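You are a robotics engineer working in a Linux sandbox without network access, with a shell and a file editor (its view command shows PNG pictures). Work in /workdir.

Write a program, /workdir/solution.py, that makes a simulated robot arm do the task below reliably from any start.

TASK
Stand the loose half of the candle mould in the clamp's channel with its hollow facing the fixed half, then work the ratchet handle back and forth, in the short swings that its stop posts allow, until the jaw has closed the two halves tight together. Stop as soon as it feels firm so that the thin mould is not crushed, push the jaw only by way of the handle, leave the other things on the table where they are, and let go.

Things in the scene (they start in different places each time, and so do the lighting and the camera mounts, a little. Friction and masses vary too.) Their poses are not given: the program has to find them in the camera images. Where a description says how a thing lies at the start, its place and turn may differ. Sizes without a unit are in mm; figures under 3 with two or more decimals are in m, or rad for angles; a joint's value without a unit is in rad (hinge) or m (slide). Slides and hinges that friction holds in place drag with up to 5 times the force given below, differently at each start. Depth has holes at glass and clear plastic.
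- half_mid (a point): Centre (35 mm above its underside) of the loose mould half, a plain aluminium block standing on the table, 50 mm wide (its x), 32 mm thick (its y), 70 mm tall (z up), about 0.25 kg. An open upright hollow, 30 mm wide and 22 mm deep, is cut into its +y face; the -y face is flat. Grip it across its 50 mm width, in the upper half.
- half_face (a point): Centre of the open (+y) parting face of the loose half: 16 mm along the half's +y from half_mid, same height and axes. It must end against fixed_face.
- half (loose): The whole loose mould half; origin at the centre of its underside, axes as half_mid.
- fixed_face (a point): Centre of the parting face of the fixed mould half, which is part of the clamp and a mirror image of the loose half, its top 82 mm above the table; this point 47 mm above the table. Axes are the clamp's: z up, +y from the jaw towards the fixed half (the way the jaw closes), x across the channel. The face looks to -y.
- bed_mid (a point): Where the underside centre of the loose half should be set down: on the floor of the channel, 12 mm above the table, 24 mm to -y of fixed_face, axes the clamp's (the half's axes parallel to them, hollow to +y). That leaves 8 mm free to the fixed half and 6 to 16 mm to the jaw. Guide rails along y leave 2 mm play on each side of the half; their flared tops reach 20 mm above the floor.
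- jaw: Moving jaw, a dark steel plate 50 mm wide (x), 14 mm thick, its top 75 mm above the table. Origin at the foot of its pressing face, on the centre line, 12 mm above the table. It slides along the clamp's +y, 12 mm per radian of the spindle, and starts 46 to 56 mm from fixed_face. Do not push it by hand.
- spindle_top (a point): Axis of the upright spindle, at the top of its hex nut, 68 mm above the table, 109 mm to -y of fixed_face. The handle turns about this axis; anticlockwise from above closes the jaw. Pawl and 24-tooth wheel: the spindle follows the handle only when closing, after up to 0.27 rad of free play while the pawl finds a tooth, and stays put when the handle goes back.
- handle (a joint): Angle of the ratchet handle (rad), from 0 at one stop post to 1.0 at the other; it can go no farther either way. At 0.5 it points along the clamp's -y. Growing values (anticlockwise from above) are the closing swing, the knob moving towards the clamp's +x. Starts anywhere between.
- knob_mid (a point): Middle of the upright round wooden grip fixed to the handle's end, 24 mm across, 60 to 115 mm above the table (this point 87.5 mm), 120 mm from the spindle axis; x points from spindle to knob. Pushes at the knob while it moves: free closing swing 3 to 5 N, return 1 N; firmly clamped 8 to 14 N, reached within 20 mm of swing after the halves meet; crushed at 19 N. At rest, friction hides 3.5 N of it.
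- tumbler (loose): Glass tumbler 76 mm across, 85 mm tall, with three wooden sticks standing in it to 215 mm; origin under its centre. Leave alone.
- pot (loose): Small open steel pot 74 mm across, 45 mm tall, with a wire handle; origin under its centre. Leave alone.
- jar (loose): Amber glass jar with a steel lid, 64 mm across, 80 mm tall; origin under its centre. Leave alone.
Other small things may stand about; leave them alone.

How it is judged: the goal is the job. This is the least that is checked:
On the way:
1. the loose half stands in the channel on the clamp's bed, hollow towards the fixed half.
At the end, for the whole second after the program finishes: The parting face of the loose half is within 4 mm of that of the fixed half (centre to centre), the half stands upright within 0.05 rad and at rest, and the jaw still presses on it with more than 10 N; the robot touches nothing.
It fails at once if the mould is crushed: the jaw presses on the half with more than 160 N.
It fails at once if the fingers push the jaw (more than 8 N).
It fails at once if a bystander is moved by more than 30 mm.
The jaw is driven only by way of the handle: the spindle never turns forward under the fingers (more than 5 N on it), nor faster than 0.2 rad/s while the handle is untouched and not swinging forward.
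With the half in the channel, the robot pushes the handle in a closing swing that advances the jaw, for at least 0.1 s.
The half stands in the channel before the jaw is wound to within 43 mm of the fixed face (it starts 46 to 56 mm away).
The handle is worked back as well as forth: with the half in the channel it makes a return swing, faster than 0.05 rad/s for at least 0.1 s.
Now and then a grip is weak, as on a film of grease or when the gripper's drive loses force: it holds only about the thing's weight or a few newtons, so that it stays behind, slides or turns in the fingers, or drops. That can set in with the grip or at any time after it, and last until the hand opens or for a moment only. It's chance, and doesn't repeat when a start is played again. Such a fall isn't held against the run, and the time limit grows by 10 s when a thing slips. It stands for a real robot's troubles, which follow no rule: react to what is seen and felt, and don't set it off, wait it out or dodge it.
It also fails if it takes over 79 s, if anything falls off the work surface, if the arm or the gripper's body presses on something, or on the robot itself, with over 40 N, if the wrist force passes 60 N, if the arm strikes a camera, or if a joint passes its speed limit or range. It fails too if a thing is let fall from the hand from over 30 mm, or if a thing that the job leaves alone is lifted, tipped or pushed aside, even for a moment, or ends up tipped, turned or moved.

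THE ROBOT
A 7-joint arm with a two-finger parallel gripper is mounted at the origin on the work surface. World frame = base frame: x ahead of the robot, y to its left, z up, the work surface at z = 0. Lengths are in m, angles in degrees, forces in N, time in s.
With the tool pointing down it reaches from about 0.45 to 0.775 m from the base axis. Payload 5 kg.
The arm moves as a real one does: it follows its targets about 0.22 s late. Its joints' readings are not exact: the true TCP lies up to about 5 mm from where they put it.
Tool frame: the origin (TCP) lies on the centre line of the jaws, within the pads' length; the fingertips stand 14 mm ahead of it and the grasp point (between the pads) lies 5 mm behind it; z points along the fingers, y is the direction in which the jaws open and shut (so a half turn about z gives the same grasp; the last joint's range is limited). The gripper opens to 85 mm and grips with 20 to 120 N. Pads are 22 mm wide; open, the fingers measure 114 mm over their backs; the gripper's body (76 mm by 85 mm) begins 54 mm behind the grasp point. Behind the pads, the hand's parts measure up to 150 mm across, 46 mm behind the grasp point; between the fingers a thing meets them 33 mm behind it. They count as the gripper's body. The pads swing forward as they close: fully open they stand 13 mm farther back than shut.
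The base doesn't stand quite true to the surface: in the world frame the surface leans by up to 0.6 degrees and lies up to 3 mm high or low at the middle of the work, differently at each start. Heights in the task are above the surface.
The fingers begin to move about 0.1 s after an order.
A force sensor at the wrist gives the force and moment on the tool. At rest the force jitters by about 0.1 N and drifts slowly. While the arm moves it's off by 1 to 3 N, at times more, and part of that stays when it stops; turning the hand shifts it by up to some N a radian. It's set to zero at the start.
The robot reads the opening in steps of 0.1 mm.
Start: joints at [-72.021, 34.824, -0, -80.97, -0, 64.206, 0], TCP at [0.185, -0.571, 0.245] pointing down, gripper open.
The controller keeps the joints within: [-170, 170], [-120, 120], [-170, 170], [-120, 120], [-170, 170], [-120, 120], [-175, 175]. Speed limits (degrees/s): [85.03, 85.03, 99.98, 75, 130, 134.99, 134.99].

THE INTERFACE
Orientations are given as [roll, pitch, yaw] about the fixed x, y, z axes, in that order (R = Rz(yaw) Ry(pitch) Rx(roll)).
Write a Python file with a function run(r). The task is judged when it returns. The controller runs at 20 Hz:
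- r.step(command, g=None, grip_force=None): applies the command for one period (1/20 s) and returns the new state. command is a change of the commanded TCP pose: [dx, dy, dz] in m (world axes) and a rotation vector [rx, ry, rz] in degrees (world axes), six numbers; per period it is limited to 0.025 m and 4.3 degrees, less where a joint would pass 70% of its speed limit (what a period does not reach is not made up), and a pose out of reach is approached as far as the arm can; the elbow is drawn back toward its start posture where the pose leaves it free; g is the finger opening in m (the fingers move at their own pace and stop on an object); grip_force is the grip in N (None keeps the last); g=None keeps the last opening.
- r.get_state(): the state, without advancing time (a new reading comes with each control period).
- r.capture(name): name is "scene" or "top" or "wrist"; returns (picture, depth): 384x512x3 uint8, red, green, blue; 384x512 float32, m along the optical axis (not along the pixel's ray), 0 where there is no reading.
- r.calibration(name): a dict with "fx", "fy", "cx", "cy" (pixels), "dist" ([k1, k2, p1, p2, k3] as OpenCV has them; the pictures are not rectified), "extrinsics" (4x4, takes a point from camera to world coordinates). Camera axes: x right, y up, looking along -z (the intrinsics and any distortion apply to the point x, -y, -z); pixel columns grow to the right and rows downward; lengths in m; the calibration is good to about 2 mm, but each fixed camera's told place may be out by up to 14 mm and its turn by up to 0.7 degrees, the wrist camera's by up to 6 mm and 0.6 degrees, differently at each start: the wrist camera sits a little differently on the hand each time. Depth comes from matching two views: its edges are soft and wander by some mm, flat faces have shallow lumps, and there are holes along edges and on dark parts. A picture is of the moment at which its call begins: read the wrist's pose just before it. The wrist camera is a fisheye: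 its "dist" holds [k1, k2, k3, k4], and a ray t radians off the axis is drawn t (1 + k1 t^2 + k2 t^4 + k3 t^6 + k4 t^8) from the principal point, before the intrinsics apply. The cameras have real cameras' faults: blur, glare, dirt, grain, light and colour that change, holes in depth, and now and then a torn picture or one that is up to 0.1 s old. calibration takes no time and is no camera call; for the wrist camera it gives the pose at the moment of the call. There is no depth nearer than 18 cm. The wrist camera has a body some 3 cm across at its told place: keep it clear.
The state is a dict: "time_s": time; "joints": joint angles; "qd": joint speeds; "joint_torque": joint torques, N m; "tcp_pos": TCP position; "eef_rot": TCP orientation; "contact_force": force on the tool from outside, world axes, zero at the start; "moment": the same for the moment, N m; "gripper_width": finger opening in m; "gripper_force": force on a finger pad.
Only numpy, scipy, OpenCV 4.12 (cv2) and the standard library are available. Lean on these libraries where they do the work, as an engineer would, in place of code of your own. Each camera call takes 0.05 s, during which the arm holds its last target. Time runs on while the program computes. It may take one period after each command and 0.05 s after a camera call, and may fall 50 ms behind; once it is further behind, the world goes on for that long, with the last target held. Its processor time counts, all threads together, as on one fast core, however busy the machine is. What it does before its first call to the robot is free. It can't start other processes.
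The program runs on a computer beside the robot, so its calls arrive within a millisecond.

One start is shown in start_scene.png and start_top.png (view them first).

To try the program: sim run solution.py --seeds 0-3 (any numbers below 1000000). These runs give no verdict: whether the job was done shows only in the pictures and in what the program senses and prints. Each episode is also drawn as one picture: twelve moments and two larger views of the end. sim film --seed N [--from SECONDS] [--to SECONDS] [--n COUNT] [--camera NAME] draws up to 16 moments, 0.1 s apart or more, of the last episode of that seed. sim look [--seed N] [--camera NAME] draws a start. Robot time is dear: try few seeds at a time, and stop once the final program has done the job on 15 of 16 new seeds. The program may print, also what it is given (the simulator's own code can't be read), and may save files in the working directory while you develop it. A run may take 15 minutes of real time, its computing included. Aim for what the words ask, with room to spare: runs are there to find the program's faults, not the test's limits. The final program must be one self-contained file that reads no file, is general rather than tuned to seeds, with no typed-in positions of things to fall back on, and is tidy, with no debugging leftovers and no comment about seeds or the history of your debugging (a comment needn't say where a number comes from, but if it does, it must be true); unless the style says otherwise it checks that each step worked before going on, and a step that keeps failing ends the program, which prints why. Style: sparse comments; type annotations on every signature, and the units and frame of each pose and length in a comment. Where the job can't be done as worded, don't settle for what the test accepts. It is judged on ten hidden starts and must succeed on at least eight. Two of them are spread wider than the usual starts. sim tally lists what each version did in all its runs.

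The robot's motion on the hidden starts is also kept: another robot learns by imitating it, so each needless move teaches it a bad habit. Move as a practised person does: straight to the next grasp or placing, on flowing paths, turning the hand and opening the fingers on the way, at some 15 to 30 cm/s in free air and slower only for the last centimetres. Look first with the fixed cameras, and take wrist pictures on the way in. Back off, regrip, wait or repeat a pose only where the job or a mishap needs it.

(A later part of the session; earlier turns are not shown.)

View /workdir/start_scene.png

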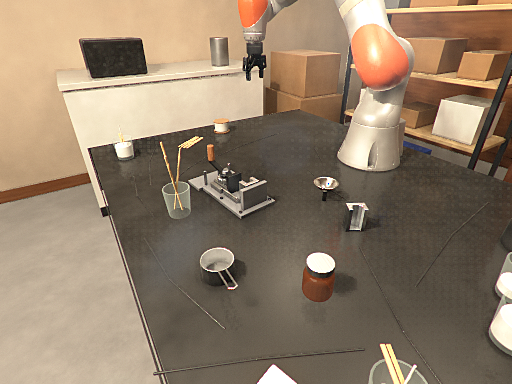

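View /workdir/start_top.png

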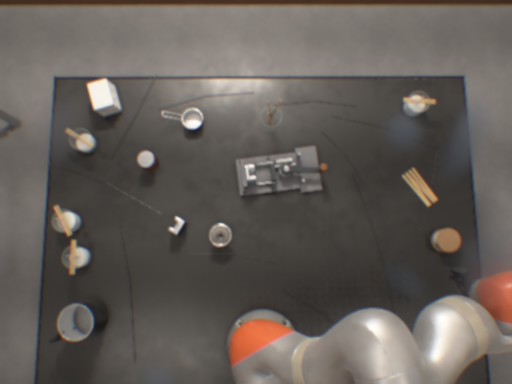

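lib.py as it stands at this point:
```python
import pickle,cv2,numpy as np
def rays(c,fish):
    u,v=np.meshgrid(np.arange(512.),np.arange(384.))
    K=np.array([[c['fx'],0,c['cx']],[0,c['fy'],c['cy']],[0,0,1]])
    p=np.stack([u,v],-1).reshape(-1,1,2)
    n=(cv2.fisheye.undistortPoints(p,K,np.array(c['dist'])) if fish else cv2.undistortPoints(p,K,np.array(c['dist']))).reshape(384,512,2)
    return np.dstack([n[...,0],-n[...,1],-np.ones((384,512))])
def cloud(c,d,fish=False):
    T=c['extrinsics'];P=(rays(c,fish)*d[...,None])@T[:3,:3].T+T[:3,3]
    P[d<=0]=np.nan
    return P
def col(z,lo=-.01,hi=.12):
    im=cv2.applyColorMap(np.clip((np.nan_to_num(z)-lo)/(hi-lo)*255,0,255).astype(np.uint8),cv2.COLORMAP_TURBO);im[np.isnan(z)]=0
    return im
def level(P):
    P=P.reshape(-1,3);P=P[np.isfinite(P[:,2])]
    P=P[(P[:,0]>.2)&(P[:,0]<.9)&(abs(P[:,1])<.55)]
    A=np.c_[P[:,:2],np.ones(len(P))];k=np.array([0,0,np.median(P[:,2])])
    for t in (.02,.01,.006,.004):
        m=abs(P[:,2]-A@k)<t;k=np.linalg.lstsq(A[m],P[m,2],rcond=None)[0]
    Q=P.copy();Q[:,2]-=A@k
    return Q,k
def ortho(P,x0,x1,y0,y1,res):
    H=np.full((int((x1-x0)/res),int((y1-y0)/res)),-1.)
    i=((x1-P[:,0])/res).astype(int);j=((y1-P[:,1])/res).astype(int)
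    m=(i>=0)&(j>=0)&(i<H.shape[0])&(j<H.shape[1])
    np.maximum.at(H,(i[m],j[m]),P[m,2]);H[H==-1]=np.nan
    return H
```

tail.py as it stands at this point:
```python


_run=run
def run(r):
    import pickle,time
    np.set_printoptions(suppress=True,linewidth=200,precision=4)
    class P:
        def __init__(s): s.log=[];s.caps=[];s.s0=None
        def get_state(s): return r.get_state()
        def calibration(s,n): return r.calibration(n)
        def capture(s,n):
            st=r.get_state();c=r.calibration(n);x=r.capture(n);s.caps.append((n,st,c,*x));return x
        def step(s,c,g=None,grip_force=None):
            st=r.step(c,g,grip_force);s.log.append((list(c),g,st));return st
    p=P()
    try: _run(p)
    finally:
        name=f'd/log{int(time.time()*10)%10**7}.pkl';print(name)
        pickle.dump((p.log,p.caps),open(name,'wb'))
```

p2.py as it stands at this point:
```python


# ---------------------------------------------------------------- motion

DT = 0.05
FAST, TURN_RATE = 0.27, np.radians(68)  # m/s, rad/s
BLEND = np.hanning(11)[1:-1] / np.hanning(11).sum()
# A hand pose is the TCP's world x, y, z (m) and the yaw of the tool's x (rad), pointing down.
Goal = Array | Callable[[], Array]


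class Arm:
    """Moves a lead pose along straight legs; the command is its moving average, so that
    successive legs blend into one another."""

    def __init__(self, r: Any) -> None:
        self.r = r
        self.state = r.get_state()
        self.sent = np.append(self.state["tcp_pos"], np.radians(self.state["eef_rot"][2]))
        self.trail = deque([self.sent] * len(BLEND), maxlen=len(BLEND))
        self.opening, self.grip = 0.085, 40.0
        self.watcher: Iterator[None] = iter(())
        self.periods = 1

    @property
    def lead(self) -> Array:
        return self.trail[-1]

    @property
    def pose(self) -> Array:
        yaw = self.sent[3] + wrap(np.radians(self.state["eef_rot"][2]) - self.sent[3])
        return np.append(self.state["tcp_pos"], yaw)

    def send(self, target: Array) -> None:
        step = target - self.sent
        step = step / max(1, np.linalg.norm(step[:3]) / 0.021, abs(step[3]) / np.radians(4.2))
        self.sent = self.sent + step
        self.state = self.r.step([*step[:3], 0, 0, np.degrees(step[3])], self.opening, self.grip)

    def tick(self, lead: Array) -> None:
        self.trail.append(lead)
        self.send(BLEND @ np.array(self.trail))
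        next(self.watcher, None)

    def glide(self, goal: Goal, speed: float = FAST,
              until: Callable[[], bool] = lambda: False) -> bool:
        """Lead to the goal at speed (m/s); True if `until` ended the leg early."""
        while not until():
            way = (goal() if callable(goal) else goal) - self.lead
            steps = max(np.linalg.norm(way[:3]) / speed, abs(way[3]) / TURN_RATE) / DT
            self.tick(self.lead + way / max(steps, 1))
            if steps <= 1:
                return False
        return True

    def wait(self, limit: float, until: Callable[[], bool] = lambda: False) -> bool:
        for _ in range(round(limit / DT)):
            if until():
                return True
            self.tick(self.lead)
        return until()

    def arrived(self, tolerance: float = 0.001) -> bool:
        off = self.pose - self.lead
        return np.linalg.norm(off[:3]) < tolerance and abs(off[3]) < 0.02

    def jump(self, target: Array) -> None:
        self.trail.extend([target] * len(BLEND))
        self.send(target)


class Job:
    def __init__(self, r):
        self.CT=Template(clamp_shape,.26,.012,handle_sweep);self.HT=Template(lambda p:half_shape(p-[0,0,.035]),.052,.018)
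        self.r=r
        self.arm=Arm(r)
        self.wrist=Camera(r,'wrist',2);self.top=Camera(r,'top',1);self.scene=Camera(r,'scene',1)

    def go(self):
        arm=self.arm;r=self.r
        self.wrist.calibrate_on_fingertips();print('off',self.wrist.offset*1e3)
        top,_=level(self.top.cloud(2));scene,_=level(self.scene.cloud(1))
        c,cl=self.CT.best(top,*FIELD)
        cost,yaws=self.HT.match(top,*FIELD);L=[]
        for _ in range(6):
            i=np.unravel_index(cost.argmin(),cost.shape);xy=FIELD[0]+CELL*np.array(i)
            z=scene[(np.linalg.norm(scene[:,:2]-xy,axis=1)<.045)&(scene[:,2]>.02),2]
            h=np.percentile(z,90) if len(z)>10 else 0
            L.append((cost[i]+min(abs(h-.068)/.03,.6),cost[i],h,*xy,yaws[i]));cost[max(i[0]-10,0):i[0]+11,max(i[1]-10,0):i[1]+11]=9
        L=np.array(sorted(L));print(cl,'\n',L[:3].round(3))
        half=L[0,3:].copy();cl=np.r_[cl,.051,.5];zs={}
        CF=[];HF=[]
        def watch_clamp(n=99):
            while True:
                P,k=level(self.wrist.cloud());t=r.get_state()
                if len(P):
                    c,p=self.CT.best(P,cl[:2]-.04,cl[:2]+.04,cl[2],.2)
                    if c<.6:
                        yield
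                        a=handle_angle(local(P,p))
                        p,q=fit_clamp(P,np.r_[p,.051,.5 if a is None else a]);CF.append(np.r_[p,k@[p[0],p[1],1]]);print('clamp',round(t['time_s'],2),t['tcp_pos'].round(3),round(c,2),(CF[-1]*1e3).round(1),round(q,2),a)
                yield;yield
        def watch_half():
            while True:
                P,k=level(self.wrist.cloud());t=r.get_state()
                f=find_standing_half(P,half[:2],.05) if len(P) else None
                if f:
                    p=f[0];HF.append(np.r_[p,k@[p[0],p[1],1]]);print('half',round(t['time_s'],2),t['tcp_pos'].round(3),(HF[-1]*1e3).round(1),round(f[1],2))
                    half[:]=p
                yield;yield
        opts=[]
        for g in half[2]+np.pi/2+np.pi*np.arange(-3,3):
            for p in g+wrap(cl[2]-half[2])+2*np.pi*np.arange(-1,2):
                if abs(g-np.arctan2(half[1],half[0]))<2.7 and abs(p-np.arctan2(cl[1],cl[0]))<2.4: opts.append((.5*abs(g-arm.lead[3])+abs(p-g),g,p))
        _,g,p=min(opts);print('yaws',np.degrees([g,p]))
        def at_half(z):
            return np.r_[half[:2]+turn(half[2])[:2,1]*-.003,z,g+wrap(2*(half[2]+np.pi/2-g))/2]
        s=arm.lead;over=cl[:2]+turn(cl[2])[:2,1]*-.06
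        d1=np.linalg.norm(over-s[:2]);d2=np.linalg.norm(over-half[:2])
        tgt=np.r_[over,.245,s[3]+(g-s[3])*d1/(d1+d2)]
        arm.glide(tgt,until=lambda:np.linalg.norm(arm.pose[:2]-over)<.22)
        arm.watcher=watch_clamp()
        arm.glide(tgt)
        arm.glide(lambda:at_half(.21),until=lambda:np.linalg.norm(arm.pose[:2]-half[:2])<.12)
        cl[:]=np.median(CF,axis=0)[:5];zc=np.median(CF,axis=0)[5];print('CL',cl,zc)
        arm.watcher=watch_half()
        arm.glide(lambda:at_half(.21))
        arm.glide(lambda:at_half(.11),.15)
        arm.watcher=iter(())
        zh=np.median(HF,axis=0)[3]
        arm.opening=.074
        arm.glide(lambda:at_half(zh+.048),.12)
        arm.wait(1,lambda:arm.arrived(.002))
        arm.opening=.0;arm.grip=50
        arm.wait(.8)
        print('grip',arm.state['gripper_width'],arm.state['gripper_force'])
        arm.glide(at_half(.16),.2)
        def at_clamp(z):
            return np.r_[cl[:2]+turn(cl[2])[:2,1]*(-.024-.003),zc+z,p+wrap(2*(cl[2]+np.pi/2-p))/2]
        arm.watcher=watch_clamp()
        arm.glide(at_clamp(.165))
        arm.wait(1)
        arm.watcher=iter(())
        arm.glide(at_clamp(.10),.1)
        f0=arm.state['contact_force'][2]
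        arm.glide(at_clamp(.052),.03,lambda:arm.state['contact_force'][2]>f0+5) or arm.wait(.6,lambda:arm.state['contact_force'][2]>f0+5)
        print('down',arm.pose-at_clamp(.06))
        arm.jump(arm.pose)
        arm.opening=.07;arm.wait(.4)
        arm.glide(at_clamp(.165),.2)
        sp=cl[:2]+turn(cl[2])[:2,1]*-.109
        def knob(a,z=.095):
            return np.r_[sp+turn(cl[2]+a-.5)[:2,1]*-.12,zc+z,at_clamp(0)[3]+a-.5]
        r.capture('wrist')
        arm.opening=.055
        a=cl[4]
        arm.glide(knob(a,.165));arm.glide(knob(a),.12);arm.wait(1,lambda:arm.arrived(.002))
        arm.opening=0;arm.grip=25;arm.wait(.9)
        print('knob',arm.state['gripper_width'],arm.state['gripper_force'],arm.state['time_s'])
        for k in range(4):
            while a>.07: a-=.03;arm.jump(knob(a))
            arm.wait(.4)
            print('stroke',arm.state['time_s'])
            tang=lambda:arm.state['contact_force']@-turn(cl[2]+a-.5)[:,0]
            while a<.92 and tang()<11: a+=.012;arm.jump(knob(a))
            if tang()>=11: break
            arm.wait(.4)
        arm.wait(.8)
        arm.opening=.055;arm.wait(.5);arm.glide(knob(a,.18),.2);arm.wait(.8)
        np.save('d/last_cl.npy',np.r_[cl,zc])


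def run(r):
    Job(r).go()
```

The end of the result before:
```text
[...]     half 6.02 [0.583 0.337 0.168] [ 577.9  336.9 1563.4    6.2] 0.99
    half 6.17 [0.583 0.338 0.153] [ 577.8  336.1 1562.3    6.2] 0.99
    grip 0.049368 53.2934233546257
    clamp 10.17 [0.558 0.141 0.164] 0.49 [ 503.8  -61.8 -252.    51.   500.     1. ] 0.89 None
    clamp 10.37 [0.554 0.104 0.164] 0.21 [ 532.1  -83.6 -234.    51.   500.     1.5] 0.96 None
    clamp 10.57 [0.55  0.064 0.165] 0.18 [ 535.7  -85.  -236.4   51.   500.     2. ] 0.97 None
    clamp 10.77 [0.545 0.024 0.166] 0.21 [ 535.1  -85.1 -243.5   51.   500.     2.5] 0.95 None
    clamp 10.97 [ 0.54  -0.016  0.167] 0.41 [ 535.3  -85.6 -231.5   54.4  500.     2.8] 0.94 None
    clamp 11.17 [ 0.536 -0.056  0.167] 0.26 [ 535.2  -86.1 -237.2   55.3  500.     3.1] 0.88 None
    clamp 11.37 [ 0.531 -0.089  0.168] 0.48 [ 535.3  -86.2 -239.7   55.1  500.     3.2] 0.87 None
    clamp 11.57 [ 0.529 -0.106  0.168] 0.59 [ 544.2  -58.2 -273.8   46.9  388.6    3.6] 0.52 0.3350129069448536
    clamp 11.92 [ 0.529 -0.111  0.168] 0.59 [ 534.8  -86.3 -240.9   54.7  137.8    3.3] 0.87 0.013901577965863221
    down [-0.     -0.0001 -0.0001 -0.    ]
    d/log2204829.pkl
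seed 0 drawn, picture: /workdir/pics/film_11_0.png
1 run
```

```bash
cd /workdir; rm d/log*; python3 - <<'E'
s=open('tail.py').read()
s=s.replace("s.caps.append((n,st,c,*x))","s.caps.append((n,st,c,*x))").replace("pickle.dump((p.log,p.caps),open(name,'wb'))","pickle.dump((p.log,[(n,st,c,cv2.imencode('.jpg',im[...,::-1])[1],cv2.imencode('.png',np.uint16(np.clip(d,0,6)*1e4))[1]) for n,st,c,im,d in p.caps]),open(name,'wb'))")
open('tail.py','w').write(s)
s=open('p2.py').read()
s=s.replace("arm.glide(at_clamp(.052),.03,","arm.glide(at_clamp(.064),.05);arm.glide(at_clamp(.056),.006,").replace("a+=.012","a+=.008")
open('p2.py','w').write(s)
E
cat >> lib.py <<'E'
def load(f):
    log,caps=pickle.load(open(f,'rb'))
    return log,[(n,st,c,cv2.imdecode(im,1),cv2.imdecode(d,-1).astype(np.float32)/1e4) for n,st,c,im,d in caps]
def plot(t,series,W=1900,H=240):
    out=[];C=[(0,0,220),(0,150,0),(220,0,0),(0,0,0),(200,0,200)]
    for name,Y in series:
        Y=np.array(Y,float).reshape(len(t),-1);im=np.full((H,W,3),255,np.uint8);lo,hi=np.nanmin(Y),np.nanmax(Y)+1e-9
        X=(t-t[0])/(t[-1]-t[0])*(W-70)+60;fy=lambda y:H-15-(y-lo)/(hi-lo)*(H-30)
        for g in np.linspace(lo,hi,6): cv2.line(im,(60,int(fy(g))),(W,int(fy(g))),(220,)*3);cv2.putText(im,f'{g:.3g}',(0,int(fy(g))+4),0,.45,0)
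        for g in range(int(t[0])+1,int(t[-1])+1): x=int(np.interp(g,t,X));cv2.line(im,(x,0),(x,H),(220,)*3);cv2.putText(im,str(g),(x,H-2),0,.4,0)
        for k in range(Y.shape[1]): cv2.polylines(im,[np.int32(np.c_[X,fy(Y[:,k])])],False,C[k%5],1,cv2.LINE_AA)
        cv2.putText(im,name,(70,14),0,.55,0);out.append(im)
    return np.vstack(out)
E
cat > pl.py <<'E'
from lib import *
import sys
from scipy.spatial.transform import Rotation as R
log,caps=pickle.load(open(sys.argv[1],'rb'))
a,b=(float(sys.argv[2]),float(sys.argv[3])) if len(sys.argv)>2 else (0,999)
log=[l for l in log if a<=l[2]['time_s']<=b]
g=lambda k:np.array([l[2][k] for l in log]);t=g('time_s');Rm=R.from_euler('xyz',g('eef_rot'),degrees=True)
cv2.imwrite('a.png',plot(t,[('pos',g('tcp_pos')-g('tcp_pos')[0]),('speed',np.linalg.norm(np.gradient(g('tcp_pos'),t,axis=0),axis=1)),('yaw',np.degrees(np.unwrap(np.radians(g('eef_rot')[:,2])))),('Ftool',Rm.inv().apply(g('contact_force'))),('Mtool',Rm.inv().apply(g('moment'))),('w',g('gripper_width')),('gf',g('gripper_force'))]))
E
cat p1.py p2.py tail.py > dev.py; sim run dev.py --seeds 0-0 | grep -v '^    clamp\|^    half'; ls -la d/log*; python3 pl.py d/log*
```

View /workdir/a.png

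```text
seed 0: ran (41.26 s, 0.41 s of it while the program computed)
  peaks (forces smoothed over 0.04 s; joint_speed as a share of its limit): {'wrist_N': 26.13, 'joint_speed': 0.31}
  printed:
    off [-3.9272  4.1303  0.1078]
    [ 0.538  -0.082  -0.1745] 
     [[ 0.275  0.23   0.069  0.586  0.338  1.571]
     [ 1.025  0.425  0.038  0.774  0.146 -1.745]
     [ 1.079  0.479  0.038  0.818  0.15   1.92 ]]
    yaws [   0. -100.]
    CL [ 0.5352 -0.0845 -0.243   0.0547  0.1258] 0.00318682991509017
    grip 0.049368 53.19959431886673
    down [-0.     -0.0001  0.0002 -0.    ]
    knob 0.023353 29.845781922340393 18.7083
    stroke 19.2083
    stroke 26.8083
    stroke 34.5083
    d/log2205427.pkl
seed 0 drawn, picture: /workdir/pics/film_12_0.png
1 run
-rw-r--r-- 1 agent agent 10287942 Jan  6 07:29 d/log2205427.pkl
```

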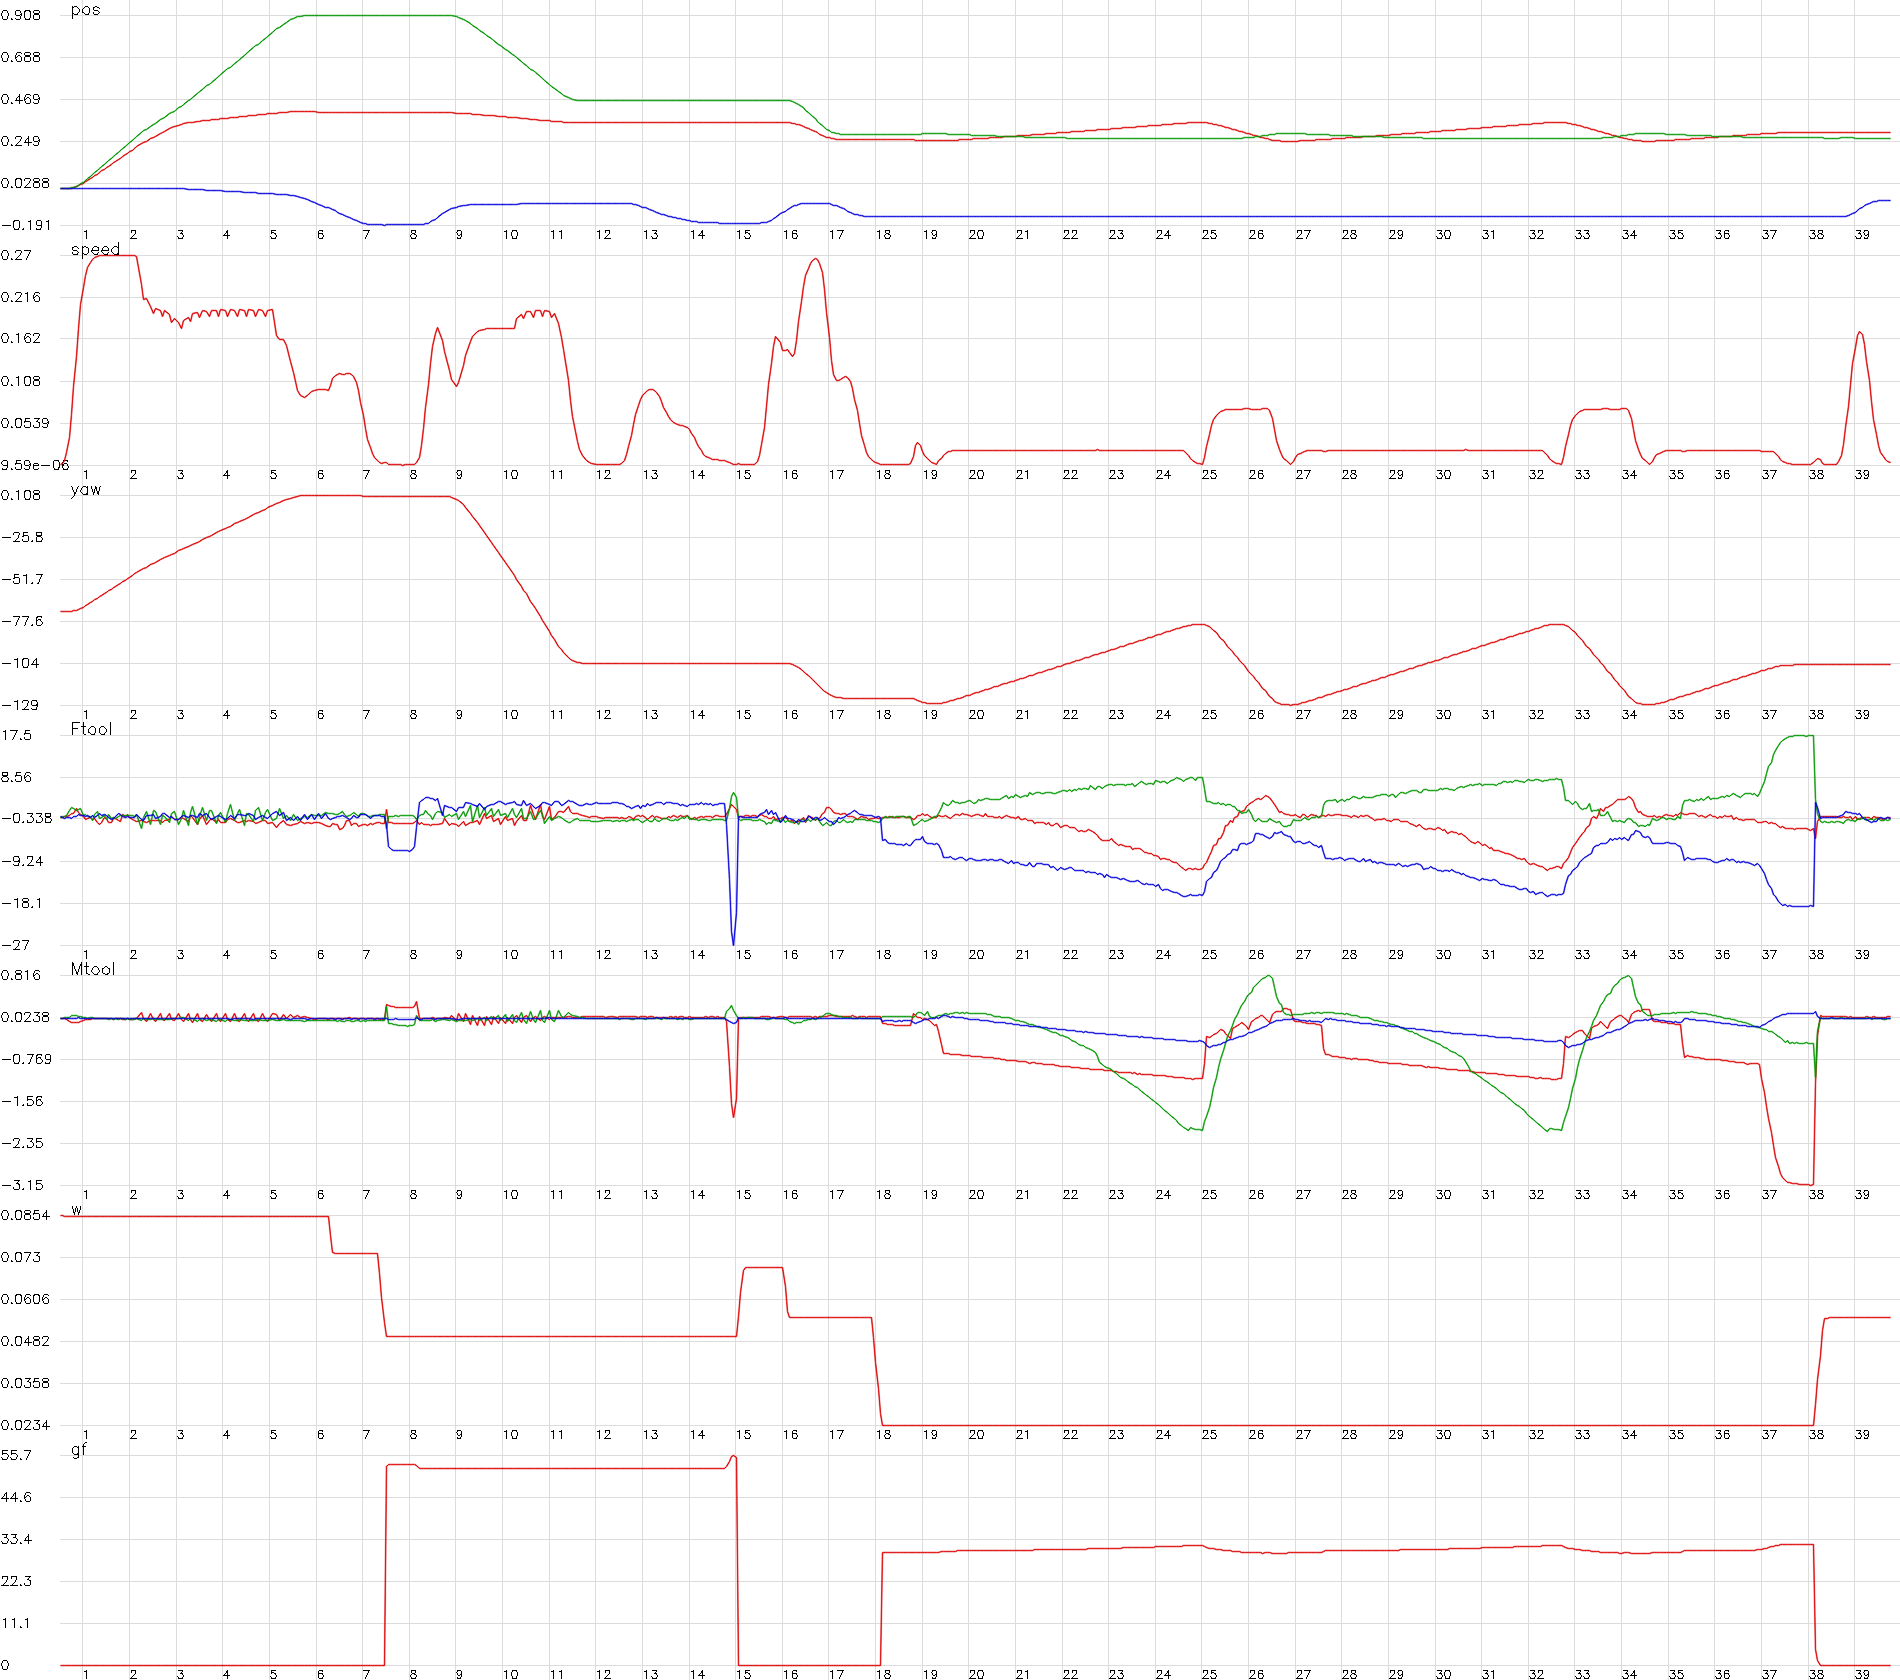

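```bash
cd /workdir; cat > v5.py <<'E'
from lib import *
import sys,glob
log,caps=load(sorted(glob.glob('d/log*'))[-1])
t=np.array([l[2]['time_s'] for l in log]);p=np.array([l[2]['tcp_pos'] for l in log]);c=np.cumsum([l[0][:3] for l in log],0)+caps[0][1]['tcp_pos']
g=np.arange(t[0],t[-1],.05);C=np.array([c[np.searchsorted(t,x+.02)-1] for x in g]);P=np.array([np.interp(g,t,p[:,i]) for i in range(3)]).T
m=np.flatnonzero((g>1.5)&(g<14));A=np.stack([np.diff(C,axis=0)[m-k].ravel() for k in range(14)],1);b=np.diff(P,axis=0)[m].ravel()
k=np.linalg.lstsq(A,b,rcond=None)[0];print(k.round(3),k.sum(),(k*np.arange(14)).sum())
print('end err',c[-1]-p[-1])
for l in log:
    s=l[2]
    if 14.5<s['time_s']<15.2 or 36.8<s['time_s']<37.7: print(round(s['time_s'],2),(s['tcp_pos']*1e3).round(2),s['contact_force'].round(1),s['moment'].round(2))
W=[x for x in caps if x[0]=='wrist' and x[1]['time_s']>9]
W=[W[i] for i in (0,4,-2,-1)]
cv2.imwrite('a.png',np.vstack([np.hstack([x[3] for x in W]),np.hstack([col(cloud(x[2],x[4],True)[...,2]) for x in W])]))
E
python3 v5.py
```

View /workdir/a.png

View /workdir/pics/film_12_0.png

```text
[-0.018  0.07   0.2    0.224  0.183  0.115  0.084  0.046  0.034  0.018
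  0.014  0.017  0.011 -0.   ] 0.9991947735073233 4.168380185438395
end err [-1.01422287e-05  1.25142211e-05  2.62901950e-04]
14.51 [ 528.64 -110.68   65.49] [ 0.5 -0.2 -2.5] [-0.   -0.03 -0.  ]
14.56 [ 528.64 -110.68   65.14] [ 0.4 -0.5 -2.6] [-0.   -0.01 -0.  ]
14.61 [ 528.64 -110.68   64.81] [ 0.4 -0.5 -2.7] [-0.01 -0.02 -0.  ]
14.66 [ 528.64 -110.68   64.49] [ 0.3 -0.3 -3. ] [ 0.   -0.02  0.  ]
14.71 [ 528.64 -110.68   64.17] [ 0.5 -0.3 -2.9] [ 0.   -0.02  0.  ]
14.76 [ 528.64 -110.69   63.87] [ 0.5 -0.3 -3. ] [ 0.   -0.02 -0.  ]
14.81 [ 528.64 -110.68   63.57] [ 0.4 -0.8  1.6] [-0.11  0.1   0.02]
14.86 [ 528.68 -110.75   63.42] [-2.3 -1.4 13.2] [0.04 0.92 0.06]
14.91 [ 528.7  -110.81   63.32] [-4.9 -1.6 24.1] [0.15 1.61 0.08]
14.96 [ 528.72 -110.84   63.3 ] [-5.7 -1.  27. ] [0.31 1.85 0.09]
15.01 [ 528.71 -110.83   63.36] [-4.5 -0.7 20.2] [0.31 1.48 0.08]
15.06 [ 528.75 -110.77   63.21] [ 0.2  0.1 -0.2] [ 0.   -0.   -0.01]
15.11 [ 528.71 -110.74   63.19] [ 0.6 -0.2 -0.2] [-0.   -0.02 -0.  ]
15.16 [ 528.7  -110.74   63.25] [ 0.4 -0.3  0. ] [-0.01 -0.01  0.  ]
36.81 [ 467.19 -302.74   98.34] [-4.4  2.2 10. ] [0.42 0.75 0.16]
36.86 [ 468.09 -303.06   98.34] [-4.6  2.2 10.2] [0.43 0.76 0.16]
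36.91 [ 468.99 -303.38   98.34] [-3.9  2.5  9.8] [0.44 0.75 0.16]
36.96 [ 469.9  -303.7    98.35] [-4.3  2.7 10.3] [0.46 0.77 0.17]
37.01 [ 470.76 -303.99   98.34] [-5.4  3.  10.8] [0.54 1.02 0.15]
37.06 [ 471.59 -304.26   98.33] [-7.   3.3 11.8] [0.63 1.26 0.12]
37.11 [ 472.41 -304.53   98.33] [-8.6  3.5 13.2] [0.7  1.51 0.09]
37.16 [ 473.24 -304.78   98.32] [-9.8  4.4 14.3] [0.79 1.74 0.06]
37.21 [ 474.07 -305.04   98.31] [-10.9   4.3  15. ] [0.86 1.99 0.04]
37.26 [ 474.9  -305.28   98.31] [-12.3   4.9  16.4] [0.93 2.23 0.01]
37.31 [ 475.69 -305.51   98.3 ] [-13.3   5.2  16.9] [ 1.    2.46 -0.02]
37.36 [ 476.3  -305.69   98.3 ] [-14.    5.8  17.8] [ 1.07  2.62 -0.02]
37.41 [ 476.72 -305.81   98.29] [-14.7   6.3  18.3] [ 1.13  2.73 -0.05]
37.46 [ 477.   -305.88   98.29] [-15.3   6.1  18.7] [ 1.16  2.8  -0.06]
37.51 [ 477.21 -305.9    98.29] [-15.5   6.6  18.6] [ 1.23  2.84 -0.07]
37.56 [ 477.3  -305.96   98.29] [-15.7   6.7  18.8] [ 1.21  2.88 -0.08]
37.61 [ 477.39 -305.97   98.28] [-15.9   6.7  18.8] [ 1.25  2.88 -0.08]
37.66 [ 477.43 -305.98   98.29] [-15.9   6.6  18.9] [ 1.25  2.89 -0.09]
```

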